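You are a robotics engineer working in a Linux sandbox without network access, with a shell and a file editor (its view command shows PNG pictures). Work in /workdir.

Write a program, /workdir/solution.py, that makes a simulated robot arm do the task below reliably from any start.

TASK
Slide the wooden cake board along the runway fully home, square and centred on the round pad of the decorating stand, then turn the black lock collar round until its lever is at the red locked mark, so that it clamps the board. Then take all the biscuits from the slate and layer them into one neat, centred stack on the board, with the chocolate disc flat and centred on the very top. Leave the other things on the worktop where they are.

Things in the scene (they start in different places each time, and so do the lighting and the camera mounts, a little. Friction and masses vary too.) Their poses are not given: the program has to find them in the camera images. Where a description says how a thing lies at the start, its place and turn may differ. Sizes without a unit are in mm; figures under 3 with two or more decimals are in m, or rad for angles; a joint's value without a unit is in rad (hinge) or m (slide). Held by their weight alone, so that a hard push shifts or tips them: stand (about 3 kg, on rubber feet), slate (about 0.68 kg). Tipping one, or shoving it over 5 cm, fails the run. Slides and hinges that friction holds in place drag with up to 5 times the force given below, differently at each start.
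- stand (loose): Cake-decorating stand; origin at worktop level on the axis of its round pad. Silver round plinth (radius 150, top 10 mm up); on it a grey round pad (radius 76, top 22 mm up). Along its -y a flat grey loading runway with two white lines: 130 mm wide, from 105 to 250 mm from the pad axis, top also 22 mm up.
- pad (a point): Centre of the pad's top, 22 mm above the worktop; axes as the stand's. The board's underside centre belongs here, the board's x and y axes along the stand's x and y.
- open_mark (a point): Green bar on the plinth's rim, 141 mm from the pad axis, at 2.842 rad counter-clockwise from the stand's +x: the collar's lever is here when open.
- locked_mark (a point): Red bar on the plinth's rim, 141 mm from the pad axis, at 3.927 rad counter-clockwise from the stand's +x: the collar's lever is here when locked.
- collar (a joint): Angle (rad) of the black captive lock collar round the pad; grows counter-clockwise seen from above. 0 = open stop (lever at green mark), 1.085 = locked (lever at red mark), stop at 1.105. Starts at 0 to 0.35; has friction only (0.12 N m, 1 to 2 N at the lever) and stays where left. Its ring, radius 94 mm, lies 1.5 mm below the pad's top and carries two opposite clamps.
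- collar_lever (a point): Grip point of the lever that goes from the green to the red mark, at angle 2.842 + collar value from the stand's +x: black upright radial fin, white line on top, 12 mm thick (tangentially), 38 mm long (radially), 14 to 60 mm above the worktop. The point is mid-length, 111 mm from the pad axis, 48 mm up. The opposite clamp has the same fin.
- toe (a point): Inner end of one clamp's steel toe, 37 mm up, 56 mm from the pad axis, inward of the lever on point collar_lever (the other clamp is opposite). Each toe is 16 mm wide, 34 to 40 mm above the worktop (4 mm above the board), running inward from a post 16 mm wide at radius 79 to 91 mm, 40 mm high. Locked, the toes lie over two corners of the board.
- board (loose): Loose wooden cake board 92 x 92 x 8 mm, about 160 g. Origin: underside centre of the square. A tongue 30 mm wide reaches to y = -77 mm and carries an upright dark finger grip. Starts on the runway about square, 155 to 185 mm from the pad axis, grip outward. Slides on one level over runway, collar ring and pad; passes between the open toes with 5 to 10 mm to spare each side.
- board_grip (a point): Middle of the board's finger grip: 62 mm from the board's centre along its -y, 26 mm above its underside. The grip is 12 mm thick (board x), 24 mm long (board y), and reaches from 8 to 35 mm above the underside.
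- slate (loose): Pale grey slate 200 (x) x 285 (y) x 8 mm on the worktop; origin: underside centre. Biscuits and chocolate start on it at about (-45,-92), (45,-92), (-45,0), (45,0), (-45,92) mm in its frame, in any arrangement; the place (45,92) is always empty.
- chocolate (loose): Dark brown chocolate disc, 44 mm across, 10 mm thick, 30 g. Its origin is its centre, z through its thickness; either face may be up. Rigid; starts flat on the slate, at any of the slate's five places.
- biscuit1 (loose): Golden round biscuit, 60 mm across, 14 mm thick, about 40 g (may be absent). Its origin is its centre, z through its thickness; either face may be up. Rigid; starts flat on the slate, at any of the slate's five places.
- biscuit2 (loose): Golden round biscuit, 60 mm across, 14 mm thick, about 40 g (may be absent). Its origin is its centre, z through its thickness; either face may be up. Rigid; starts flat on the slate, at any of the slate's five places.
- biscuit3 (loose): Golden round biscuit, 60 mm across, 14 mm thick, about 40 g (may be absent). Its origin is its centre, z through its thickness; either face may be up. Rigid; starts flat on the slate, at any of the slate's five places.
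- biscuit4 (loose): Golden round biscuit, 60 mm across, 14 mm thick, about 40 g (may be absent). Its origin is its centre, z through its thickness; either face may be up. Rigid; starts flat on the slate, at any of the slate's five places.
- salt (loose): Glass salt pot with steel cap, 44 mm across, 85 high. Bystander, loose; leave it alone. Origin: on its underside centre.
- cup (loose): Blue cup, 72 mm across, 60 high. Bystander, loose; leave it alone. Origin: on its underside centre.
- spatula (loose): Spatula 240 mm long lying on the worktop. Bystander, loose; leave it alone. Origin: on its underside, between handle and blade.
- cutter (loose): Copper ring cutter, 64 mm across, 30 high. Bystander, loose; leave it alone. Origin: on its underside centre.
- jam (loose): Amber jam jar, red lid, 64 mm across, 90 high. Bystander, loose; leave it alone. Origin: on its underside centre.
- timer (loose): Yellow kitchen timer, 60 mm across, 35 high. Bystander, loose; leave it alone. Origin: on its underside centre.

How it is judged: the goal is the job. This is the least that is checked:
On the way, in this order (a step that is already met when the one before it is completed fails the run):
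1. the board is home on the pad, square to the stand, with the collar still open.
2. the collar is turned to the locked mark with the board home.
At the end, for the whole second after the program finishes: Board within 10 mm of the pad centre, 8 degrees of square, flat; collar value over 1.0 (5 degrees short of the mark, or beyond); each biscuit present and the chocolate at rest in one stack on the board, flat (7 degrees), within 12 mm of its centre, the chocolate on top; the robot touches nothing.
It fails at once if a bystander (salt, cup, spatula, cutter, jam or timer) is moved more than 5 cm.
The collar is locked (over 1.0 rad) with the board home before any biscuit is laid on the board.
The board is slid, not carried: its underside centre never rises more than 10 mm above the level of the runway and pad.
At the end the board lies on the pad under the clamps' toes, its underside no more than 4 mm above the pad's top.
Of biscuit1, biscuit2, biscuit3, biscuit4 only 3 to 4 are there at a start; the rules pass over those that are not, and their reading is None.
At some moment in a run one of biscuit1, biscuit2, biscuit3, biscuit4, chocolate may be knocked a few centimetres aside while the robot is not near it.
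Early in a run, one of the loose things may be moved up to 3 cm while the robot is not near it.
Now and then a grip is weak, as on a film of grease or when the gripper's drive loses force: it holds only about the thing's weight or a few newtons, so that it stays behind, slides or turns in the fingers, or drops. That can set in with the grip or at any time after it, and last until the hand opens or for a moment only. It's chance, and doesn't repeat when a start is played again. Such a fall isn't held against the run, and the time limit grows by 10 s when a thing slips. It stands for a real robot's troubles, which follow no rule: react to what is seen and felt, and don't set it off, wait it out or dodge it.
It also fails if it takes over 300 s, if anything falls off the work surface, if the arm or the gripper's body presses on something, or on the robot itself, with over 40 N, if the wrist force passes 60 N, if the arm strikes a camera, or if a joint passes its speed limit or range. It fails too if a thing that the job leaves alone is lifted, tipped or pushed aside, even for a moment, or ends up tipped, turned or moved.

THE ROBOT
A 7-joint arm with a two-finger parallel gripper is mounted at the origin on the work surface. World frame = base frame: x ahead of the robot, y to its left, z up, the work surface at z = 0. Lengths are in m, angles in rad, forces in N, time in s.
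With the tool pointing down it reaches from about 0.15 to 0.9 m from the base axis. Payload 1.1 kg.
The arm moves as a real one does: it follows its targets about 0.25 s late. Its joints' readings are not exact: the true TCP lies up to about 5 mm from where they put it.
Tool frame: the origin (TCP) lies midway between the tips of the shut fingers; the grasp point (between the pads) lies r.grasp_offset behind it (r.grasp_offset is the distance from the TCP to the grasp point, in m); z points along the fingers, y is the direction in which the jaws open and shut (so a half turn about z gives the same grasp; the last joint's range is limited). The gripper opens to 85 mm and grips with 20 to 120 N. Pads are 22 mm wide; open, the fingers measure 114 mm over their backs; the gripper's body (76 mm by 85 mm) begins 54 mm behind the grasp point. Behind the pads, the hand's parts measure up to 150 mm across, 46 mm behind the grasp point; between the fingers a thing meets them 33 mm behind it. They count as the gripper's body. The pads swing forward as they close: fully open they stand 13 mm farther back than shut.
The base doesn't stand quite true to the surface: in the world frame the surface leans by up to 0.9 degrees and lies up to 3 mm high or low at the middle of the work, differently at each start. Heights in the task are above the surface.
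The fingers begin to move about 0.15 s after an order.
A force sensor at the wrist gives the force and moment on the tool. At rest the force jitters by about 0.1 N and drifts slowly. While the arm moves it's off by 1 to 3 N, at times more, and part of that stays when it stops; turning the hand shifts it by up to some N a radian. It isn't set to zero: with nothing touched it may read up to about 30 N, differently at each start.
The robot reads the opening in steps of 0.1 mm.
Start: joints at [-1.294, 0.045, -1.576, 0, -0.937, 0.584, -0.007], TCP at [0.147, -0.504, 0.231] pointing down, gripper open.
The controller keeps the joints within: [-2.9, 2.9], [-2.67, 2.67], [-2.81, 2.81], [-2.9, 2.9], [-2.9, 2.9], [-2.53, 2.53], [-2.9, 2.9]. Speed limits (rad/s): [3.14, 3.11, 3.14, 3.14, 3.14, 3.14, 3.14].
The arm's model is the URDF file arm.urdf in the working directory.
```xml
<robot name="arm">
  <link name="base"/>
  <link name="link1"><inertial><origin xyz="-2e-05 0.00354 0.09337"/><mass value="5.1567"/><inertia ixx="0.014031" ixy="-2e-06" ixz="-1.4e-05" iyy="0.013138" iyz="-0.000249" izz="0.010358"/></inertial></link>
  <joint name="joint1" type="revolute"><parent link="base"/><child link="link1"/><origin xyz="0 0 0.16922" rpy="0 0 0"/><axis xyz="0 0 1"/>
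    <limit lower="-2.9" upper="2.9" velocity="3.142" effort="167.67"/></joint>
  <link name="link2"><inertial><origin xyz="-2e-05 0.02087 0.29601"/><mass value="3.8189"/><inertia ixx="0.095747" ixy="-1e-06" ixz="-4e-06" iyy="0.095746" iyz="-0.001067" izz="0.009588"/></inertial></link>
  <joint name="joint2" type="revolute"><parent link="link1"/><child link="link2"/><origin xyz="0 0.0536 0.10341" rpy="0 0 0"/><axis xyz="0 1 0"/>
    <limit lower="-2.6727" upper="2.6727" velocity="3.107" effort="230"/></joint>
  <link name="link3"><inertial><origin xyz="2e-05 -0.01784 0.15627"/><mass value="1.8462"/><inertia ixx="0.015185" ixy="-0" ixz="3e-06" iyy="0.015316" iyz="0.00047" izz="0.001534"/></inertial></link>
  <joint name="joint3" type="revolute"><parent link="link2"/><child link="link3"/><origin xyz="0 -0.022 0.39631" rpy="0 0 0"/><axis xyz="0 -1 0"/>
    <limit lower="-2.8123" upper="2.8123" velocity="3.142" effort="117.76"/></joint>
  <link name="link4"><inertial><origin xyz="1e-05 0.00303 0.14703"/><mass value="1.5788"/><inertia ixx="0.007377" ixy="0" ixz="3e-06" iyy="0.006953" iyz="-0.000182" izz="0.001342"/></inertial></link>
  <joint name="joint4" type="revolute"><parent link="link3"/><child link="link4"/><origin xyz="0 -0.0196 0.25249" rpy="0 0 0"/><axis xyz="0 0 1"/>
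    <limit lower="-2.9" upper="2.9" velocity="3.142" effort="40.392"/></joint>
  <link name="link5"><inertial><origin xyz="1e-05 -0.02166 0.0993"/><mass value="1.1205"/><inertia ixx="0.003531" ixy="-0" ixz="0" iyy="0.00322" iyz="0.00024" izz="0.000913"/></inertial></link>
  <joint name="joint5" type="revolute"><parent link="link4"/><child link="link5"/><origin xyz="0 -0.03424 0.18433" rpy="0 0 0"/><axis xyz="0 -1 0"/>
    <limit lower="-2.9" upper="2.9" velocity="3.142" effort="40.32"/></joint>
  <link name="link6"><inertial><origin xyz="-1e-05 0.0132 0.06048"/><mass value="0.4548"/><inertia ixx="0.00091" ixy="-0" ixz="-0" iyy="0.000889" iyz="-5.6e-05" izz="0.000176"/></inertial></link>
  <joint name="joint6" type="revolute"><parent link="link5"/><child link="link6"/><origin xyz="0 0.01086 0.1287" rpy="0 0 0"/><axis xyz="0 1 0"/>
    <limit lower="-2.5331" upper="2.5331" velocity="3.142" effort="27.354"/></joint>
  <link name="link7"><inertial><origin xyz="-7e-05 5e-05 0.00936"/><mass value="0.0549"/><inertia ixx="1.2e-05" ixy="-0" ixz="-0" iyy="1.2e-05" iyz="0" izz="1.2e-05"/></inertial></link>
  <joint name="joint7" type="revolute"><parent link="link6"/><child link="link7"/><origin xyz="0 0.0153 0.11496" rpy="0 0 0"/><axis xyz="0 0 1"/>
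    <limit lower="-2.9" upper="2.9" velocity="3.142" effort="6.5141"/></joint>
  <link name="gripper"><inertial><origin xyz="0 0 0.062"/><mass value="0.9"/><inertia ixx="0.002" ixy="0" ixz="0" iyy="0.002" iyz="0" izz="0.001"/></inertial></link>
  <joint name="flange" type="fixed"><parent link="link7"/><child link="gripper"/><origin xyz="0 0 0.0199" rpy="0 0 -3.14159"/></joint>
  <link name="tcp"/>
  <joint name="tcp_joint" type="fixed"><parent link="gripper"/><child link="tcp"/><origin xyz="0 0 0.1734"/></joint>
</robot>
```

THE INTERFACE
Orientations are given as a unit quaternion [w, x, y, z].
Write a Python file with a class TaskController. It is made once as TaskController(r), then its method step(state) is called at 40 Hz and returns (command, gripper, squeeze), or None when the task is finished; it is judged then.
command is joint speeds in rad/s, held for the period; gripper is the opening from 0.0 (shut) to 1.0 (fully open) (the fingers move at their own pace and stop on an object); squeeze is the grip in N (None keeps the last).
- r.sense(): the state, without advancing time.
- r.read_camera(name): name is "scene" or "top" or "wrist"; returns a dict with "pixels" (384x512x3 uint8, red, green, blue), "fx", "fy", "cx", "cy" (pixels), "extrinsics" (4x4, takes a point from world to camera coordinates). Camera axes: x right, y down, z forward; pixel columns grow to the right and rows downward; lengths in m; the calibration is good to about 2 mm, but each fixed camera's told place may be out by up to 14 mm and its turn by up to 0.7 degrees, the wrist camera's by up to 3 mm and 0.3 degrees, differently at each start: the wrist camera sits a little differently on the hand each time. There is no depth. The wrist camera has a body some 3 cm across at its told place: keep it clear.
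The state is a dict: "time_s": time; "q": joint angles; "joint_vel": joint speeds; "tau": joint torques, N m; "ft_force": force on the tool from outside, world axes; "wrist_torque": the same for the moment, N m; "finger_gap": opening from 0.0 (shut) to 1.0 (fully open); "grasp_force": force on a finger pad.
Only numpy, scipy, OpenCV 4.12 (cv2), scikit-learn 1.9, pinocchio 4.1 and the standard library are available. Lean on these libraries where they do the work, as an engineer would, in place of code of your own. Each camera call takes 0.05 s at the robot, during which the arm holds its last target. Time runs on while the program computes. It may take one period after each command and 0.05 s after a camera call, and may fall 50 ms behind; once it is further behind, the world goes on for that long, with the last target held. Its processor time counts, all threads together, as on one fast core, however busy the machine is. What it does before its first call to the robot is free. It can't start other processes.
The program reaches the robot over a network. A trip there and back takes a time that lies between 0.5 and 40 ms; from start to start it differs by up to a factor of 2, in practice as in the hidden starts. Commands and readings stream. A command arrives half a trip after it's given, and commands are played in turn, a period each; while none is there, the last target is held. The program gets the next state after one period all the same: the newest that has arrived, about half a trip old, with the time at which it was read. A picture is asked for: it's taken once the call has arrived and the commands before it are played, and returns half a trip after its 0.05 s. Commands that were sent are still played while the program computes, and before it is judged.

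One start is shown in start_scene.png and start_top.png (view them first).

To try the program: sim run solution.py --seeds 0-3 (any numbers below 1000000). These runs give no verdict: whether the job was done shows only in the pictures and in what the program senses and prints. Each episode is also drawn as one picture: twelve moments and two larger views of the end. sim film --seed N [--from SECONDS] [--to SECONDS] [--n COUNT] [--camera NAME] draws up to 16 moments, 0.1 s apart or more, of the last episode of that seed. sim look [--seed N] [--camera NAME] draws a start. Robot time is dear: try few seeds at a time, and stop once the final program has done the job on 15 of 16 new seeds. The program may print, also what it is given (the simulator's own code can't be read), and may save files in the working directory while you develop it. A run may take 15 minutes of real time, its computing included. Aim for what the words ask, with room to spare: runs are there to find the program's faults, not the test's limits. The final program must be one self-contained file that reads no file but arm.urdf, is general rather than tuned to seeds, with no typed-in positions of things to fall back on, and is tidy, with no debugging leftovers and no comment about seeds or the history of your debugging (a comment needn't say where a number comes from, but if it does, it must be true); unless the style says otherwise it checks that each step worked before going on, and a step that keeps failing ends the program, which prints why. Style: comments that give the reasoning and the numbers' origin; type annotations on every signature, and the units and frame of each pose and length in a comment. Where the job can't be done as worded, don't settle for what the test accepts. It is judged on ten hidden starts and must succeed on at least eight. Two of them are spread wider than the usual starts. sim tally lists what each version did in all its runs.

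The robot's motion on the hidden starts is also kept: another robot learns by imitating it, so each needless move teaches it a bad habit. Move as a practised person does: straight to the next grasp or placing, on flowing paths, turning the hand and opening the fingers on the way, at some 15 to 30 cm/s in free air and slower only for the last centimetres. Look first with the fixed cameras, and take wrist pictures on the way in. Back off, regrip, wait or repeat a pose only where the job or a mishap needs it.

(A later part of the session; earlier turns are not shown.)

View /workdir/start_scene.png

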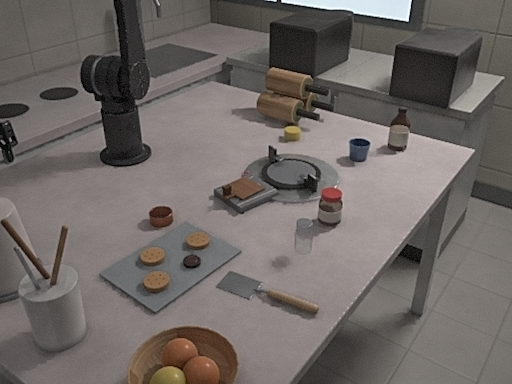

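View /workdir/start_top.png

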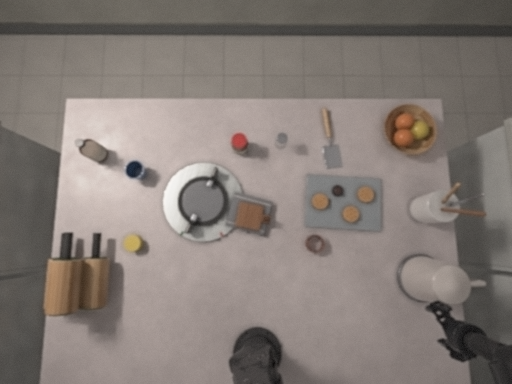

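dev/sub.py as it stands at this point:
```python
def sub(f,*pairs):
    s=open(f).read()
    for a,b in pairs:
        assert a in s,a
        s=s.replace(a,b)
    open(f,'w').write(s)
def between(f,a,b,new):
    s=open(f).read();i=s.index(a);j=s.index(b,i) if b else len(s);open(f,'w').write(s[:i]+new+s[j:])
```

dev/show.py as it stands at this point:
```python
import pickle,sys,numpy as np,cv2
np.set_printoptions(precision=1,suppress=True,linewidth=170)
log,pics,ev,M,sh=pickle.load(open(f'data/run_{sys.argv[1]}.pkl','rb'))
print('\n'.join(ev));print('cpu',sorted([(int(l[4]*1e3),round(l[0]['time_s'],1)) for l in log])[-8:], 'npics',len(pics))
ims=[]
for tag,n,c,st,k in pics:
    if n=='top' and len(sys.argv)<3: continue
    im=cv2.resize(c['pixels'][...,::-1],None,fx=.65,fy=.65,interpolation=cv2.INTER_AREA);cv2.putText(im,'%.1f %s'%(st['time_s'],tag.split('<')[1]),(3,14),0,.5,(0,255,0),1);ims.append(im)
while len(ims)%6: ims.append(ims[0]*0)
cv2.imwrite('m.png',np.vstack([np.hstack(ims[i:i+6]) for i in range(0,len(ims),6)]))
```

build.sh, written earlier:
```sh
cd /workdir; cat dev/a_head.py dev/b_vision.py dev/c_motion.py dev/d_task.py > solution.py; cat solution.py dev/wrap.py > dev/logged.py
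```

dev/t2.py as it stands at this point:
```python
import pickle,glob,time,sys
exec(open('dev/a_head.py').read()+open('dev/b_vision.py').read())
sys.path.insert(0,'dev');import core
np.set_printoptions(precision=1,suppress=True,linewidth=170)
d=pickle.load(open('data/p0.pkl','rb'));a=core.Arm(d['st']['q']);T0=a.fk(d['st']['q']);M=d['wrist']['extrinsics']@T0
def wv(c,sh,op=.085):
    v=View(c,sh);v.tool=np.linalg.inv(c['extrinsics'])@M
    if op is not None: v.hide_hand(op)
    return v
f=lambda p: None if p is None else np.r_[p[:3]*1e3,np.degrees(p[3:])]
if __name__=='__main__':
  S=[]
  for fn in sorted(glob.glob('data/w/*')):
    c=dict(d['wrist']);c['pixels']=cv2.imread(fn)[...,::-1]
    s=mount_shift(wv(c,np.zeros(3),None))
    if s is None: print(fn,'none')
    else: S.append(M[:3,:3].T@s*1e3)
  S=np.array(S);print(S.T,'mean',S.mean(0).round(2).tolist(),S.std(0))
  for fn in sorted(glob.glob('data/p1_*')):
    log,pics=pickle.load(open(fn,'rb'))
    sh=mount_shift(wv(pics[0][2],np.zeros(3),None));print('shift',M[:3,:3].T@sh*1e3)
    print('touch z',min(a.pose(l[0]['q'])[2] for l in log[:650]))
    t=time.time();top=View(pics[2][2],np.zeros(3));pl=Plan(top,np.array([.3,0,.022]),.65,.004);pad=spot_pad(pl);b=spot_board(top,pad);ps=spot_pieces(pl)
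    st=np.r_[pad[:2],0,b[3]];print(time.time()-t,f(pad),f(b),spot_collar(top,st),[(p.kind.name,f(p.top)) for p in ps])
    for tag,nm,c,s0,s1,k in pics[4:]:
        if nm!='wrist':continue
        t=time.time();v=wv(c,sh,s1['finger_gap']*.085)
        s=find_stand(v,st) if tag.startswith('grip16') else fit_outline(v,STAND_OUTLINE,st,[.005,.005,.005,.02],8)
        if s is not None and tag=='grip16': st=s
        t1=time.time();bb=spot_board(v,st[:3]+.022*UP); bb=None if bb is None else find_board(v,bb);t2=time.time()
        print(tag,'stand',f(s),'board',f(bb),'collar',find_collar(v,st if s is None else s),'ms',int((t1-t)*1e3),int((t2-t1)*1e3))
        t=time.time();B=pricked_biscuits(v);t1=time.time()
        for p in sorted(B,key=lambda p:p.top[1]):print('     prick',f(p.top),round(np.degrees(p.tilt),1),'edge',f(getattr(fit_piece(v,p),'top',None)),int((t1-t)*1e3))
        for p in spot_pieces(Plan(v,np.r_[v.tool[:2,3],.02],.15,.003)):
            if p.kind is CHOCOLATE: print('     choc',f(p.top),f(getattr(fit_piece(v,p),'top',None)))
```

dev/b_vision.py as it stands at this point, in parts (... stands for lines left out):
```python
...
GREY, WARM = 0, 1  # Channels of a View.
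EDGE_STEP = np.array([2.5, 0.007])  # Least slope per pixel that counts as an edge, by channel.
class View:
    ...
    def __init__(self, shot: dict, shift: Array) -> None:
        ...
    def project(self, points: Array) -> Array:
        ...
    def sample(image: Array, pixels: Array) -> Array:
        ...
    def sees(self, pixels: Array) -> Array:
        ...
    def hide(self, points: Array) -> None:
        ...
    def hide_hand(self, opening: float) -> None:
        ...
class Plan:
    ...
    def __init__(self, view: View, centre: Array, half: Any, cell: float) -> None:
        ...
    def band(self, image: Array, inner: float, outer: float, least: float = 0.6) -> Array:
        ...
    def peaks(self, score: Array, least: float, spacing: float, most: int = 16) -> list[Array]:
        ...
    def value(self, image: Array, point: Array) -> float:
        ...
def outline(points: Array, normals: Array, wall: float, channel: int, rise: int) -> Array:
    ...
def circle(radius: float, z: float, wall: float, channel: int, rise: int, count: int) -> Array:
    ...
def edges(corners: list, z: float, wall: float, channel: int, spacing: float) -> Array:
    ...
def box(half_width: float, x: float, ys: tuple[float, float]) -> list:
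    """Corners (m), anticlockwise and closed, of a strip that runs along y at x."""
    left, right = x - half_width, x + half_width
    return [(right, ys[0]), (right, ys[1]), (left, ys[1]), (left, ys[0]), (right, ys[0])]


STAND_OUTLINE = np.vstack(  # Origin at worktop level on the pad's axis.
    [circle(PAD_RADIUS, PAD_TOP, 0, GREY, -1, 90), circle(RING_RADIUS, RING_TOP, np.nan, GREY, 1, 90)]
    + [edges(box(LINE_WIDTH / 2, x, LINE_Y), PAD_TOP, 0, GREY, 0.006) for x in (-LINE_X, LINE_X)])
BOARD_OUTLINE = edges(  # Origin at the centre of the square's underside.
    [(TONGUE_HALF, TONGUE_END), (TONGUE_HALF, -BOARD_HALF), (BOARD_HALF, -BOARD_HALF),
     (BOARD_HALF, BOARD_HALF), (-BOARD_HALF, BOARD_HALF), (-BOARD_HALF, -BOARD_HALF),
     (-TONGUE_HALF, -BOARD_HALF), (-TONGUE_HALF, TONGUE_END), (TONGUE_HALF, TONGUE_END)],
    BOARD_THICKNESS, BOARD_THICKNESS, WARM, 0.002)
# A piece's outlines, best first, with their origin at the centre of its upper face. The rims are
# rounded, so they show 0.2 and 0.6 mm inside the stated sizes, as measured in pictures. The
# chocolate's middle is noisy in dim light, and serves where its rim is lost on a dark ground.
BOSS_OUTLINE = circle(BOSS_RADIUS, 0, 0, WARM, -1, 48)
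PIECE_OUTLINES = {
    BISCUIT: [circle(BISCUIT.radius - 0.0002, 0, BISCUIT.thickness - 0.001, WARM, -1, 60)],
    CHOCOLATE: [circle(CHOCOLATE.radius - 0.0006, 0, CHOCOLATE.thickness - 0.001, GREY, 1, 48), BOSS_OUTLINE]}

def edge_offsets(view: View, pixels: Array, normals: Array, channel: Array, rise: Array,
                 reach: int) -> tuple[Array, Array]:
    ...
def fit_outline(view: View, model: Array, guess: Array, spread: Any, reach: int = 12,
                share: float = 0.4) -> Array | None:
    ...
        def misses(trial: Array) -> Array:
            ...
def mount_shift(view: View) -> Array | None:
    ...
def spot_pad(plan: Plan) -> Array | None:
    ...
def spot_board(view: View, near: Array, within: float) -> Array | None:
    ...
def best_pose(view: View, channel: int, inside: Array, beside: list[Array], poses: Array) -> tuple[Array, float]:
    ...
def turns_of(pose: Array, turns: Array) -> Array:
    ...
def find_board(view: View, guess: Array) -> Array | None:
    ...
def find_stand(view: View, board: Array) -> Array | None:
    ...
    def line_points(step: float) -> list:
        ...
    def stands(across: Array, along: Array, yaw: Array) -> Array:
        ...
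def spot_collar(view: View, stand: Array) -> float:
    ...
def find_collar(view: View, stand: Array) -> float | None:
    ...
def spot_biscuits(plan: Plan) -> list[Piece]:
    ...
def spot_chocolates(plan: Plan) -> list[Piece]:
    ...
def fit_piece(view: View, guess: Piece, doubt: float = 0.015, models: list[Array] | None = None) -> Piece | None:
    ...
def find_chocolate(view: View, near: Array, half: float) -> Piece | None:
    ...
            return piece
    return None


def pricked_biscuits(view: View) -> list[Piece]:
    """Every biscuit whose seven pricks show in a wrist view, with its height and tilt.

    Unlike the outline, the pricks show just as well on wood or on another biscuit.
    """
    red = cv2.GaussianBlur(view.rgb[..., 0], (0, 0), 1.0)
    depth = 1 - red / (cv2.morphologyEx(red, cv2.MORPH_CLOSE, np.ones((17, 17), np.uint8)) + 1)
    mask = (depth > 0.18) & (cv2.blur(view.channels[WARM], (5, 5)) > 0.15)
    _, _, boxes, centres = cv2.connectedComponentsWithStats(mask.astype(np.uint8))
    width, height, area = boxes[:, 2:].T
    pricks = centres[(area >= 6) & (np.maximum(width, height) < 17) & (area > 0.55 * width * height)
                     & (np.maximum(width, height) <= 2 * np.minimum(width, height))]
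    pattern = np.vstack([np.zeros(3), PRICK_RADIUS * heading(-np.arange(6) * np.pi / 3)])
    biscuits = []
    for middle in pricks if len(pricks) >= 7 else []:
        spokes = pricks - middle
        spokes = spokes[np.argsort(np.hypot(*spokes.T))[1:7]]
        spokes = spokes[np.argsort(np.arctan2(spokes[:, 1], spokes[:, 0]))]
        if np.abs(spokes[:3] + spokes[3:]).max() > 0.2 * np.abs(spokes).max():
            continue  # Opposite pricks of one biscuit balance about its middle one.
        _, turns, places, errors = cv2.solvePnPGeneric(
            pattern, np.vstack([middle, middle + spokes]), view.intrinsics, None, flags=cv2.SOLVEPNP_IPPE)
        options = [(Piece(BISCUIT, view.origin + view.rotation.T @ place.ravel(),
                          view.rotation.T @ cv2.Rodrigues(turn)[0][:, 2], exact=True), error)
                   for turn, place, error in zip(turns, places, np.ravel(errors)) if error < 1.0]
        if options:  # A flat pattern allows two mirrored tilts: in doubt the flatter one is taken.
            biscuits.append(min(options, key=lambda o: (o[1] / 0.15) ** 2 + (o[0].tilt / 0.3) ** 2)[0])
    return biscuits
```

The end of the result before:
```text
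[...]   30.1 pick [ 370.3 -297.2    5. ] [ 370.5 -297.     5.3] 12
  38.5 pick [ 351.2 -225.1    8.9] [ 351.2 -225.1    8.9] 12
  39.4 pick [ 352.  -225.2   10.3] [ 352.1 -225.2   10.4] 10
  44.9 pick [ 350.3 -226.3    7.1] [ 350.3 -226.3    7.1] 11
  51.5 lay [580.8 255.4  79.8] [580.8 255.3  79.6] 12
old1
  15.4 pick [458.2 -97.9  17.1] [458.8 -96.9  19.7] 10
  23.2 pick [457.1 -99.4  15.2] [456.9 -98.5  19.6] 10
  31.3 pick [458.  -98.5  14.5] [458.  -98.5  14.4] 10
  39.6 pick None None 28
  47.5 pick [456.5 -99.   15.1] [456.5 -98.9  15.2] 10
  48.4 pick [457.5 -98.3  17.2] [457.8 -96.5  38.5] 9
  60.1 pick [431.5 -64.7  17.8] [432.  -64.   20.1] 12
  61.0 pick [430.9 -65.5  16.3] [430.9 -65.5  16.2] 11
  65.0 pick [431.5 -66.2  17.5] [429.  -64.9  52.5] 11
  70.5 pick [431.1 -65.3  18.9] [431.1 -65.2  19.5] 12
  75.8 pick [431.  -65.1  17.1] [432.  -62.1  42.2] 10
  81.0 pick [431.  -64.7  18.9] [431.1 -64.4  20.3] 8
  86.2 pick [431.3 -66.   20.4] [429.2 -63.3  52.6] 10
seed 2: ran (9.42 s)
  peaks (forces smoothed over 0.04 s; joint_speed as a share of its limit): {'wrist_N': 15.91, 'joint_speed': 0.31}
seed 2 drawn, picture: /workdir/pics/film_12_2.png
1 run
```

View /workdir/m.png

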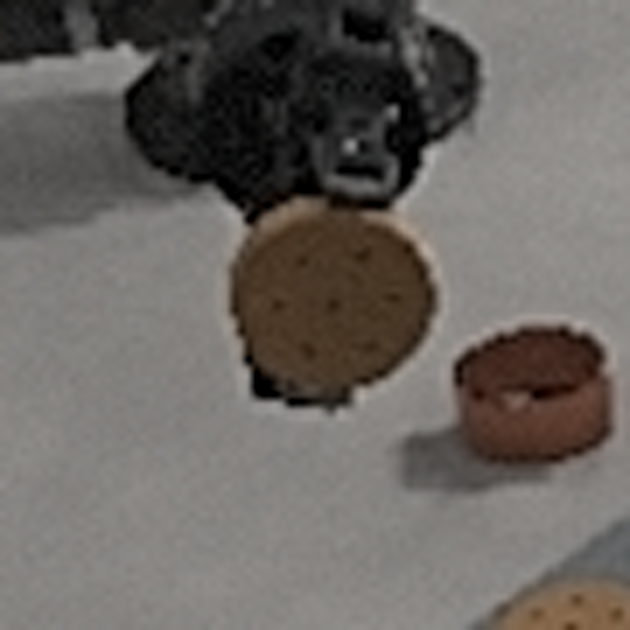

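```bash
cd /workdir; python3 - <<'E'
import sys;sys.path.insert(0,'dev')
from sub import *
sub('dev/b_vision.py',("CHOCOLATE.radius - 0.0006","CHOCOLATE.radius - 0.00075"),("0.2 and 0.6 mm","0.2 and 0.75 mm"),
("just as well on wood or on another biscuit.","just as well on wood or on another biscuit. Both faces have them."))
E
sh dev/build.sh; rm data/run_*; sim run dev/logged.py --seeds 4-7
```

```text
seed 4: ran (55.78 s)
  peaks (forces smoothed over 0.04 s; joint_speed as a share of its limit): {'wrist_N': 14.52, 'joint_speed': 0.44}
  printed:
    Done: board clamped, 4 biscuits and the chocolate stacked.
    log c1958d00
seed 5: ran (55.08 s)
  peaks (forces smoothed over 0.04 s; joint_speed as a share of its limit): {'wrist_N': 18.07, 'joint_speed': 0.53}
  printed:
    Done: board clamped, 4 biscuits and the chocolate stacked.
    log 52cd74a5
seed 6: ran (75.96 s)
  peaks (forces smoothed over 0.04 s; joint_speed as a share of its limit): {'wrist_N': 15.77, 'joint_speed': 0.43}
  printed:
    16.4 s: the biscuit slipped out of the fingers
    38.3 s: the stack was disturbed and has to be put right first
    Done: board clamped, 3 biscuits and the chocolate stacked.
    log 9f64cbe2
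seed 7: ran (54.05 s)
  peaks (forces smoothed over 0.04 s; joint_speed as a share of its limit): {'wrist_N': 20.57, 'joint_speed': 0.43}
  printed:
    Done: board clamped, 4 biscuits and the chocolate stacked.
    log 1aeb46da
seed 4 drawn, picture: /workdir/pics/film_16_4.png
seed 5 drawn, picture: /workdir/pics/film_16_5.png
seed 6 drawn, picture: /workdir/pics/film_16_6.png
seed 7 drawn, picture: /workdir/pics/film_16_7.png
4 run
```

```bash
cd /workdir; for k in c1958d00 9f64cbe2; do echo == $k;python3 dev/show.py $k | sed 's/np.float64//g' | cut -c1-170 | awk '!/refit/ || $1<15'; done; for k in 52cd74a5 1aeb46da; do python3 dev/show.py $k | grep -E "choc|held|collar|cpu"| sed 's/np.float64//g'; done; python3 dev/show.py 9f64cbe2 >/dev/null
```

View /workdir/pics/film_16_6.png

View /workdir/m.png

```text
== c1958d00
0.16 loose [('b', [430.0, -300.0]), ('b', [510.0, -400.0]), ('b', [526.0, -280.0]), ('b', [446.0, -208.0]), ('c', [422.0, -392.0])]
2.88 refit True stand [644.1, 162.7, 2.4, -12.0] board [601.2, 8.2, 24.1, -15.7]
4.16 descend False True [584.4, -51.5, 38.1, -105.7] err [1.8, 0.2, 3.5, -0.0] dF [-0.  -1.3 -0.3]
4.53 grip board's grip 11.4 25.4 err [1.0, -0.1, 1.3, 0.0] dF [1.  1.  4.6]
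5.43 refit True stand [643.2, 163.5, 3.0, -12.0] board [615.9, 49.7, 25.0, -12.6]
6.11 refit True stand [642.7, 163.8, 2.9, -12.0] board [633.9, 126.5, 24.9, -10.5]
6.64 refit True stand [642.3, 163.7, 2.8, -12.0] board [642.7, 160.8, 24.8, -12.0]
8.57 refit True stand [643.7, 164.4, 0.4, -12.0] board [643.5, 161.9, 22.4, -11.5]
8.57 collar True 0.237 0.168
9.72 descend False True [539.1, 201.5, 38.4, -19.6] err [0.5, 0.0, 3.7, 0.0] dF [ 1.2 -0.1  0.7]
10.09 grip lever 11.4 28.1 err [0.7, 0.1, 1.3, -0.0] dF [ 0.5 -2.3  5.8]
12.30 loose [('b', [440.0, -309.3]), ('b', [520.0, -409.3]), ('b', [536.0, -289.3]), ('b', [456.0, -217.3]), ('c', [432.0, -401.3])]
12.90 refit True stand [644.4, 166.2, 2.0, -12.1] board [644.4, 163.5, 23.9, -11.9]
12.90 collar True 1.085 1.076
14.25 measure biscuit False [456.0, -217.3, 24.4] ([454.1, -219.2, 24.8], (1.4))
15.50 descend 0.0 True [454.0, -219.3, 10.0, 63.7] err [1.4, -0.6, 3.6, 0.0] dF [-0.3  1.2  0.2]
15.80 grip biscuit 58.7 21.9 err [1.0, -0.6, 1.5, 0.0] dF [-3.1  2.1 15. ]
18.00 held [0.2, -0.0, -13.3] ([1.0, 0.1, -14.4], (0.3))
18.00 stack True 0 []
19.57 descend 0.0 False [643.0, 163.9, 29.6, 63.6] err [1.1, 0.2, 2.0, 0.0] dF [-1.9 -1.   7.4]
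19.71 loose [('b', [438.1, -311.2]), ('b', [518.1, -411.2]), ('b', [534.1, -291.2]), ('c', [430.1, -403.2])]
20.56 stack True 1 [([1.2, -0.5, 22.5], (1.3))]
22.16 measure biscuit False [534.1, -291.2, 24.4] ([536.0, -291.0, 25.2], (0.9))
23.41 descend 0.0 True [535.9, -291.1, 10.5, 76.6] err [1.2, -0.6, 3.6, 0.0] dF [-0.4  0.   0. ]
23.71 grip biscuit 58.7 22.2 err [0.9, -0.6, 1.6, 0.0] dF [-3.1  2.  14.2]
26.06 held [0.4, -0.0, -13.2] ([1.0, 0.1, -13.7], (0.1))
26.06 stack True 1 [([1.4, -0.3, 23.7], (4.7))]
27.44 descend 0.0 True [642.8, 164.2, 45.9, 76.8] err [1.0, 0.2, 1.7, -0.0] dF [-0.6 -0.   0. ]
27.57 loose [('b', [440.0, -311.0]), ('b', [520.0, -411.0]), ('c', [428.0, -403.0])]
28.39 stack True 2 [([1.3, -0.2, 37.4], (0.2))]
30.17 measure biscuit False [440.0, -311.0, 24.4] ([437.7, -311.9, 27.3], (0.5))
31.43 descend 0.0 True [437.6, -311.9, 12.5, 66.9] err [1.2, -0.8, 3.4, 0.0] dF [ 0.3  1.  -0.8]
31.73 grip biscuit 58.6 22.2 err [0.8, -0.7, 1.4, 0.0] dF [-2.9  2.3 16.4]
34.25 held [0.3, -0.0, -13.3] ([1.3, 0.1, -14.4], (1.8))
34.25 stack True 2 [([1.3, -0.2, 38.3], (4.5))]
35.77 descend 0.0 True [642.5, 163.6, 59.8, 66.8] err [1.0, 0.3, 1.8, -0.0] dF [-1.  -1.   5.1]
35.90 loose [('b', [517.7, -411.9]), ('c', [429.7, -403.9])]
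36.73 stack True 3 [([0.7, -1.4, 51.2], (1.3))]
38.76 measure biscuit False [517.7, -411.9, 24.4] ([517.8, -412.3, 26.0], (1.4))
40.03 descend 0.0 True [517.6, -412.3, 11.3, 77.7] err [1.1, -0.6, 3.5, 0.0] dF [0.6 0.4 0.2]
40.33 grip biscuit 58.7 22.0 err [0.9, -0.6, 1.6, -0.0] dF [-2.6  2.3 14.8]
43.13 held [0.5, -0.0, -13.1] ([1.1, 0.1, -13.9], (0.6))
43.13 stack True 3 [([0.8, -1.1, 51.6], (1.0))]
44.43 descend 0.0 True [642.7, 163.9, 73.4, 77.8] err [0.9, 0.0, 1.7, 0.0] dF [-0.3 -0.5  0. ]
44.57 loose [('c', [425.8, -404.3])]
45.39 stack True 4 [([1.3, -0.9, 64.5], (1.5))]
47.47 measure chocolate False [425.8, -404.3, 24.4] ([427.2, -404.6, 23.5], (0.0))
48.79 descend 0.0 True [427.2, -404.6, 15.6, 69.2] err [1.1, -1.0, 3.4, 0.0] dF [-0.3  0.8 -0.5]
49.09 grip chocolate 42.3 22.4 err [0.8, -0.8, 1.5, 0.0] dF [-1.3  2.1  7.1]
51.99 held [0.4, -0.0, -6.3] ([0.5, -0.1, -6.2], (0.0))
51.99 stack True 4 [([1.3, -0.7, 65.4], (4.2))]
53.27 descend 0.0 True [643.2, 164.5, 91.0, 69.3] err [0.9, 0.2, 1.7, -0.0] dF [-0.6 -0.6 -0.2]
cpu [(25, 12.9), (25, 30.2), (27, 36.7), (27, 47.5), (27, 52.0), (28, 54.4), (40, 2.9), (121, 0.0)] npics 28
== 9f64cbe2
0.16 loose [('b', [454.0, -348.0]), ('b', [390.0, -272.0]), ('b', [454.0, -208.0]), ('c', [358.0, -360.0])]
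2.81 refit True stand [584.3, 163.3, 2.6, -8.5] board [571.4, -1.9, 24.5, -10.7]
4.11 descend False True [559.9, -62.8, 38.5, -100.7] err [1.5, -0.3, 3.3, -0.0] dF [-0.1  0.4 -0.2]
4.48 grip board's grip 11.4 25.3 err [0.9, -0.1, 1.2, -0.0] dF [0.7 0.4 5. ]
5.38 refit True stand [582.8, 164.0, 2.6, -8.5] board [570.2, 45.9, 24.6, -9.1]
6.12 refit True stand [582.0, 164.3, 2.7, -8.5] board [577.1, 127.0, 24.7, -8.4]
6.64 refit True stand [581.7, 164.2, 2.6, -8.5] board [583.7, 161.2, 24.6, -9.7]
8.57 refit True stand [582.7, 164.8, 1.3, -8.4] board [582.7, 162.8, 23.5, -7.9]
8.57 collar True 0.204 0.232
9.72 descend False True [474.2, 188.4, 39.3, -12.3] err [0.5, 0.5, 3.9, 0.0] dF [-0.  -0.8 -0.4]
10.10 grip lever 11.4 28.1 err [0.8, 0.1, 1.2, -0.0] dF [-0.  -0.5  6.2]
12.22 loose [('b', [460.3, -352.7]), ('b', [396.3, -276.7]), ('c', [364.3, -364.7])]
12.82 refit True stand [583.2, 166.5, 2.0, -8.4] board [583.4, 163.9, 24.0, -8.1]
12.82 collar True 1.083 1.084
14.38 measure biscuit False [396.3, -276.7, 24.6] ([390.5, -267.6, 24.7], (0.6))
15.63 descend 0.0 True [390.4, -267.7, 10.0, 67.0] err [0.6, -1.4, 3.6, -0.1] dF [ 1.1  1.1 -0.7]
15.93 grip biscuit 58.7 21.9 err [0.7, -0.9, 1.4, -0.0] dF [-3.2  1.9 16.1]
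17.31 measure biscuit False [455.9, -206.0, 23.5] ([455.6, -205.5, 24.5], (1.0))
18.58 descend 0.0 True [455.6, -205.4, 9.7, 71.0] err [1.4, -0.9, 3.2, -0.0] dF [ 0.3 -0.3 -0.1]
18.88 grip biscuit 58.7 21.8 err [1.0, -0.6, 1.4, 0.0] dF [-3.3  1.7 16. ]
20.96 held [0.1, -0.0, -13.4] ([0.6, 0.1, -13.4], (0.5))
20.96 stack True 0 []
22.54 descend 0.0 False [582.4, 164.7, 31.5, 70.9] err [1.2, 0.2, 1.9, 0.0] dF [-1.  -1.5  7. ]
22.67 loose [('b', [454.2, -343.2]), ('c', [358.2, -355.2])]
23.52 stack True 1 [([1.7, -0.6, 22.9], (1.2))]
25.32 measure biscuit False [454.2, -343.2, 24.6] ([453.5, -347.9, 23.5], (1.0))
26.60 descend 0.0 True [453.4, -347.8, 8.7, 75.9] err [1.4, -0.8, 3.3, 0.0] dF [-0.   0.7 -1.3]
26.90 grip biscuit 58.7 21.5 err [1.0, -0.6, 1.5, -0.0] dF [-2.9  2.9 15.1]
29.48 held [0.4, -0.0, -13.3] ([0.9, 0.1, -13.7], (0.8))
29.48 stack False 1 []
30.75 held [0.9, 0.1, -13.7] ([0.7, 0.1, -13.4], (0.4))
30.75 stack False 1 []
34.98 descend 0.014 True [453.3, -348.5, 9.1, 75.9] err [0.5, -0.4, 1.4, 0.0] dF [-0.8 -0.2  5.2]
38.28 stack False 1 []
40.31 measure biscuit False [386.8, -264.4, 24.3] ([386.7, -264.9, 25.1], (0.3))
41.58 descend 0.0 True [386.7, -264.8, 10.4, 65.5] err [1.6, -1.0, 3.2, 0.0] dF [ 0.9  0.7 -0.8]
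41.88 grip biscuit 58.7 22.0 err [1.0, -0.7, 1.3, 0.0] dF [-2.4  2.5 16.2]
44.26 held [0.2, -0.0, -13.5] ([0.3, 0.1, -13.1], (0.9))
44.26 stack True 0 []
45.87 descend 0.0 True [582.7, 165.0, 31.8, 65.5] err [1.1, 0.3, 1.7, 0.0] dF [-1.2 -0.9  4. ]
45.99 loose [('b', [453.4, -352.3]), ('c', [357.4, -360.3])]
46.84 stack True 1 [([8.4, 66.1, 19.7], (12.4)), ([1.6, -0.3, 22.7], (0.6))]
47.89 measure biscuit False [590.9, 231.9, 43.5] ([589.4, 232.1, 43.7], (13.8))
50.02 descend 0.014 True [589.0, 230.5, 29.2, 111.4] err [0.6, 0.2, 1.3, 0.0] dF [-0.2 -0.7  0.2]
50.33 grip biscuit 58.7 24.2 err [0.6, 0.2, 0.9, 0.0] dF [-2.8  0.2  8.2]
52.27 held [1.4, 0.0, -13.7] ([1.8, 0.7, -12.5], (10.6))
52.27 stack True 1 [([1.7, -0.4, 22.5], (3.3))]
54.67 descend 0.014 True [582.7, 164.3, 52.2, 41.4] err [0.6, 0.1, 1.3, 0.0] dF [-0.5 -0.5  0.5]
54.81 loose [('c', [357.4, -360.3])]
55.68 stack True 2 [([-0.3, 0.1, 36.8], (0.5))]
57.21 stack True 2 [([0.0, -0.0, 37.2], (0.8))]
57.37 loose [('b', [453.4, -352.3]), ('c', [357.4, -360.3])]
59.54 measure biscuit False [453.4, -352.3, 24.6] ([453.8, -348.0, 24.8], (0.4))
60.79 descend 0.0 True [453.8, -347.9, 10.0, 76.0] err [1.1, -0.8, 3.6, 0.0] dF [0.6 1.2 0.6]
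61.09 grip biscuit 58.6 22.1 err [0.9, -0.7, 1.5, 0.0] dF [-2.5  2.1 15.7]
63.67 held [0.4, -0.0, -13.2] ([0.5, 0.1, -12.6], (0.4))
63.67 stack True 2 [([0.2, 0.4, 37.0], (2.3))]
64.97 descend 0.0 True [582.3, 165.0, 61.1, 75.9] err [0.9, 0.4, 1.7, -0.0] dF [-0.5  0.5 -0.3]
65.10 loose [('c', [357.8, -356.0])]
65.92 stack True 3 [([1.3, -0.2, 51.2], (0.6))]
67.88 measure chocolate False [357.8, -356.0, 24.6] ([356.9, -355.7, 20.8], (0.0))
69.16 descend 0.0 True [356.9, -355.7, 12.9, 66.8] err [1.4, -1.0, 3.4, 0.0] dF [ 0.8  0.3 -0.6]
69.46 grip chocolate 42.4 22.0 err [0.9, -0.9, 1.5, 0.0] dF [-1.2  1.5  8.2]
72.18 held [0.5, -0.0, -6.4] ([0.8, -0.0, -6.9], (0.0))
72.18 stack True 3 [([1.3, -0.1, 51.0], (2.3))]
73.46 descend 0.0 True [582.4, 164.7, 77.1, 66.7] err [1.0, 0.0, 1.7, 0.0] dF [-0.2 -1.2 -0.6]
cpu [(27, 65.9), (28, 67.9), (28, 72.2), (28, 74.6), (38, 2.8), (77, 38.3), (91, 57.2), (123, 0.0)] npics 35
8.82 collar True 0.259 0.332
12.97 collar True 1.083 1.076
18.45 held [-0.1, -0.0, -13.3] None
26.57 held [0.7, -0.0, -13.2] ([0.4, -0.0, -13.0], (1.1))
34.08 held [0.1, -0.0, -13.3] None
42.98 held [0.4, -0.0, -13.1] ([-0.1, 0.0, -11.9], (0.6))
47.02 measure chocolate False [489.6, -366.1, 20.9] ([489.4, -365.8, 13.0], (0.0))
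48.67 grip chocolate 42.2 22.5 err [0.8, -0.8, 1.6, 0.0] dF [-1.9  1.8  7. ]
51.29 held [0.6, -0.0, -6.3] ([0.5, -0.1, -5.8], (0.0))
cpu [(25, 6.9), (25, 30.3), (25, 45.2), (25, 47.0), (26, 18.4), (26, 53.7), (39, 2.8), (117, 0.0)] npics 29
8.69 collar True 0.207 0.112
13.12 collar True 1.084 1.064
18.10 held [0.5, -0.0, -13.3] ([1.6, -0.2, -14.5], (1.7))
25.54 held [0.4, -0.0, -13.2] ([0.4, -0.2, -12.2], (0.9))
33.55 held [0.5, -0.0, -13.3] ([0.9, -0.2, -12.9], (1.7))
41.76 held [0.5, -0.0, -13.2] ([1.1, -0.2, -13.2], (0.6))
45.89 measure chocolate False [562.6, -298.3, 24.5] ([560.1, -296.9, 16.1], (0.0))
47.55 grip chocolate 42.2 22.6 err [1.0, -0.6, 1.6, 0.0] dF [-1.7  1.5  5.7]
50.27 held [0.7, -0.0, -6.2] ([1.2, 0.3, -6.0], (0.0))
cpu [(24, 20.3), (25, 13.1), (25, 45.9), (25, 52.7), (26, 50.3), (28, 43.9), (37, 3.0), (117, 0.0)] npics 28
```

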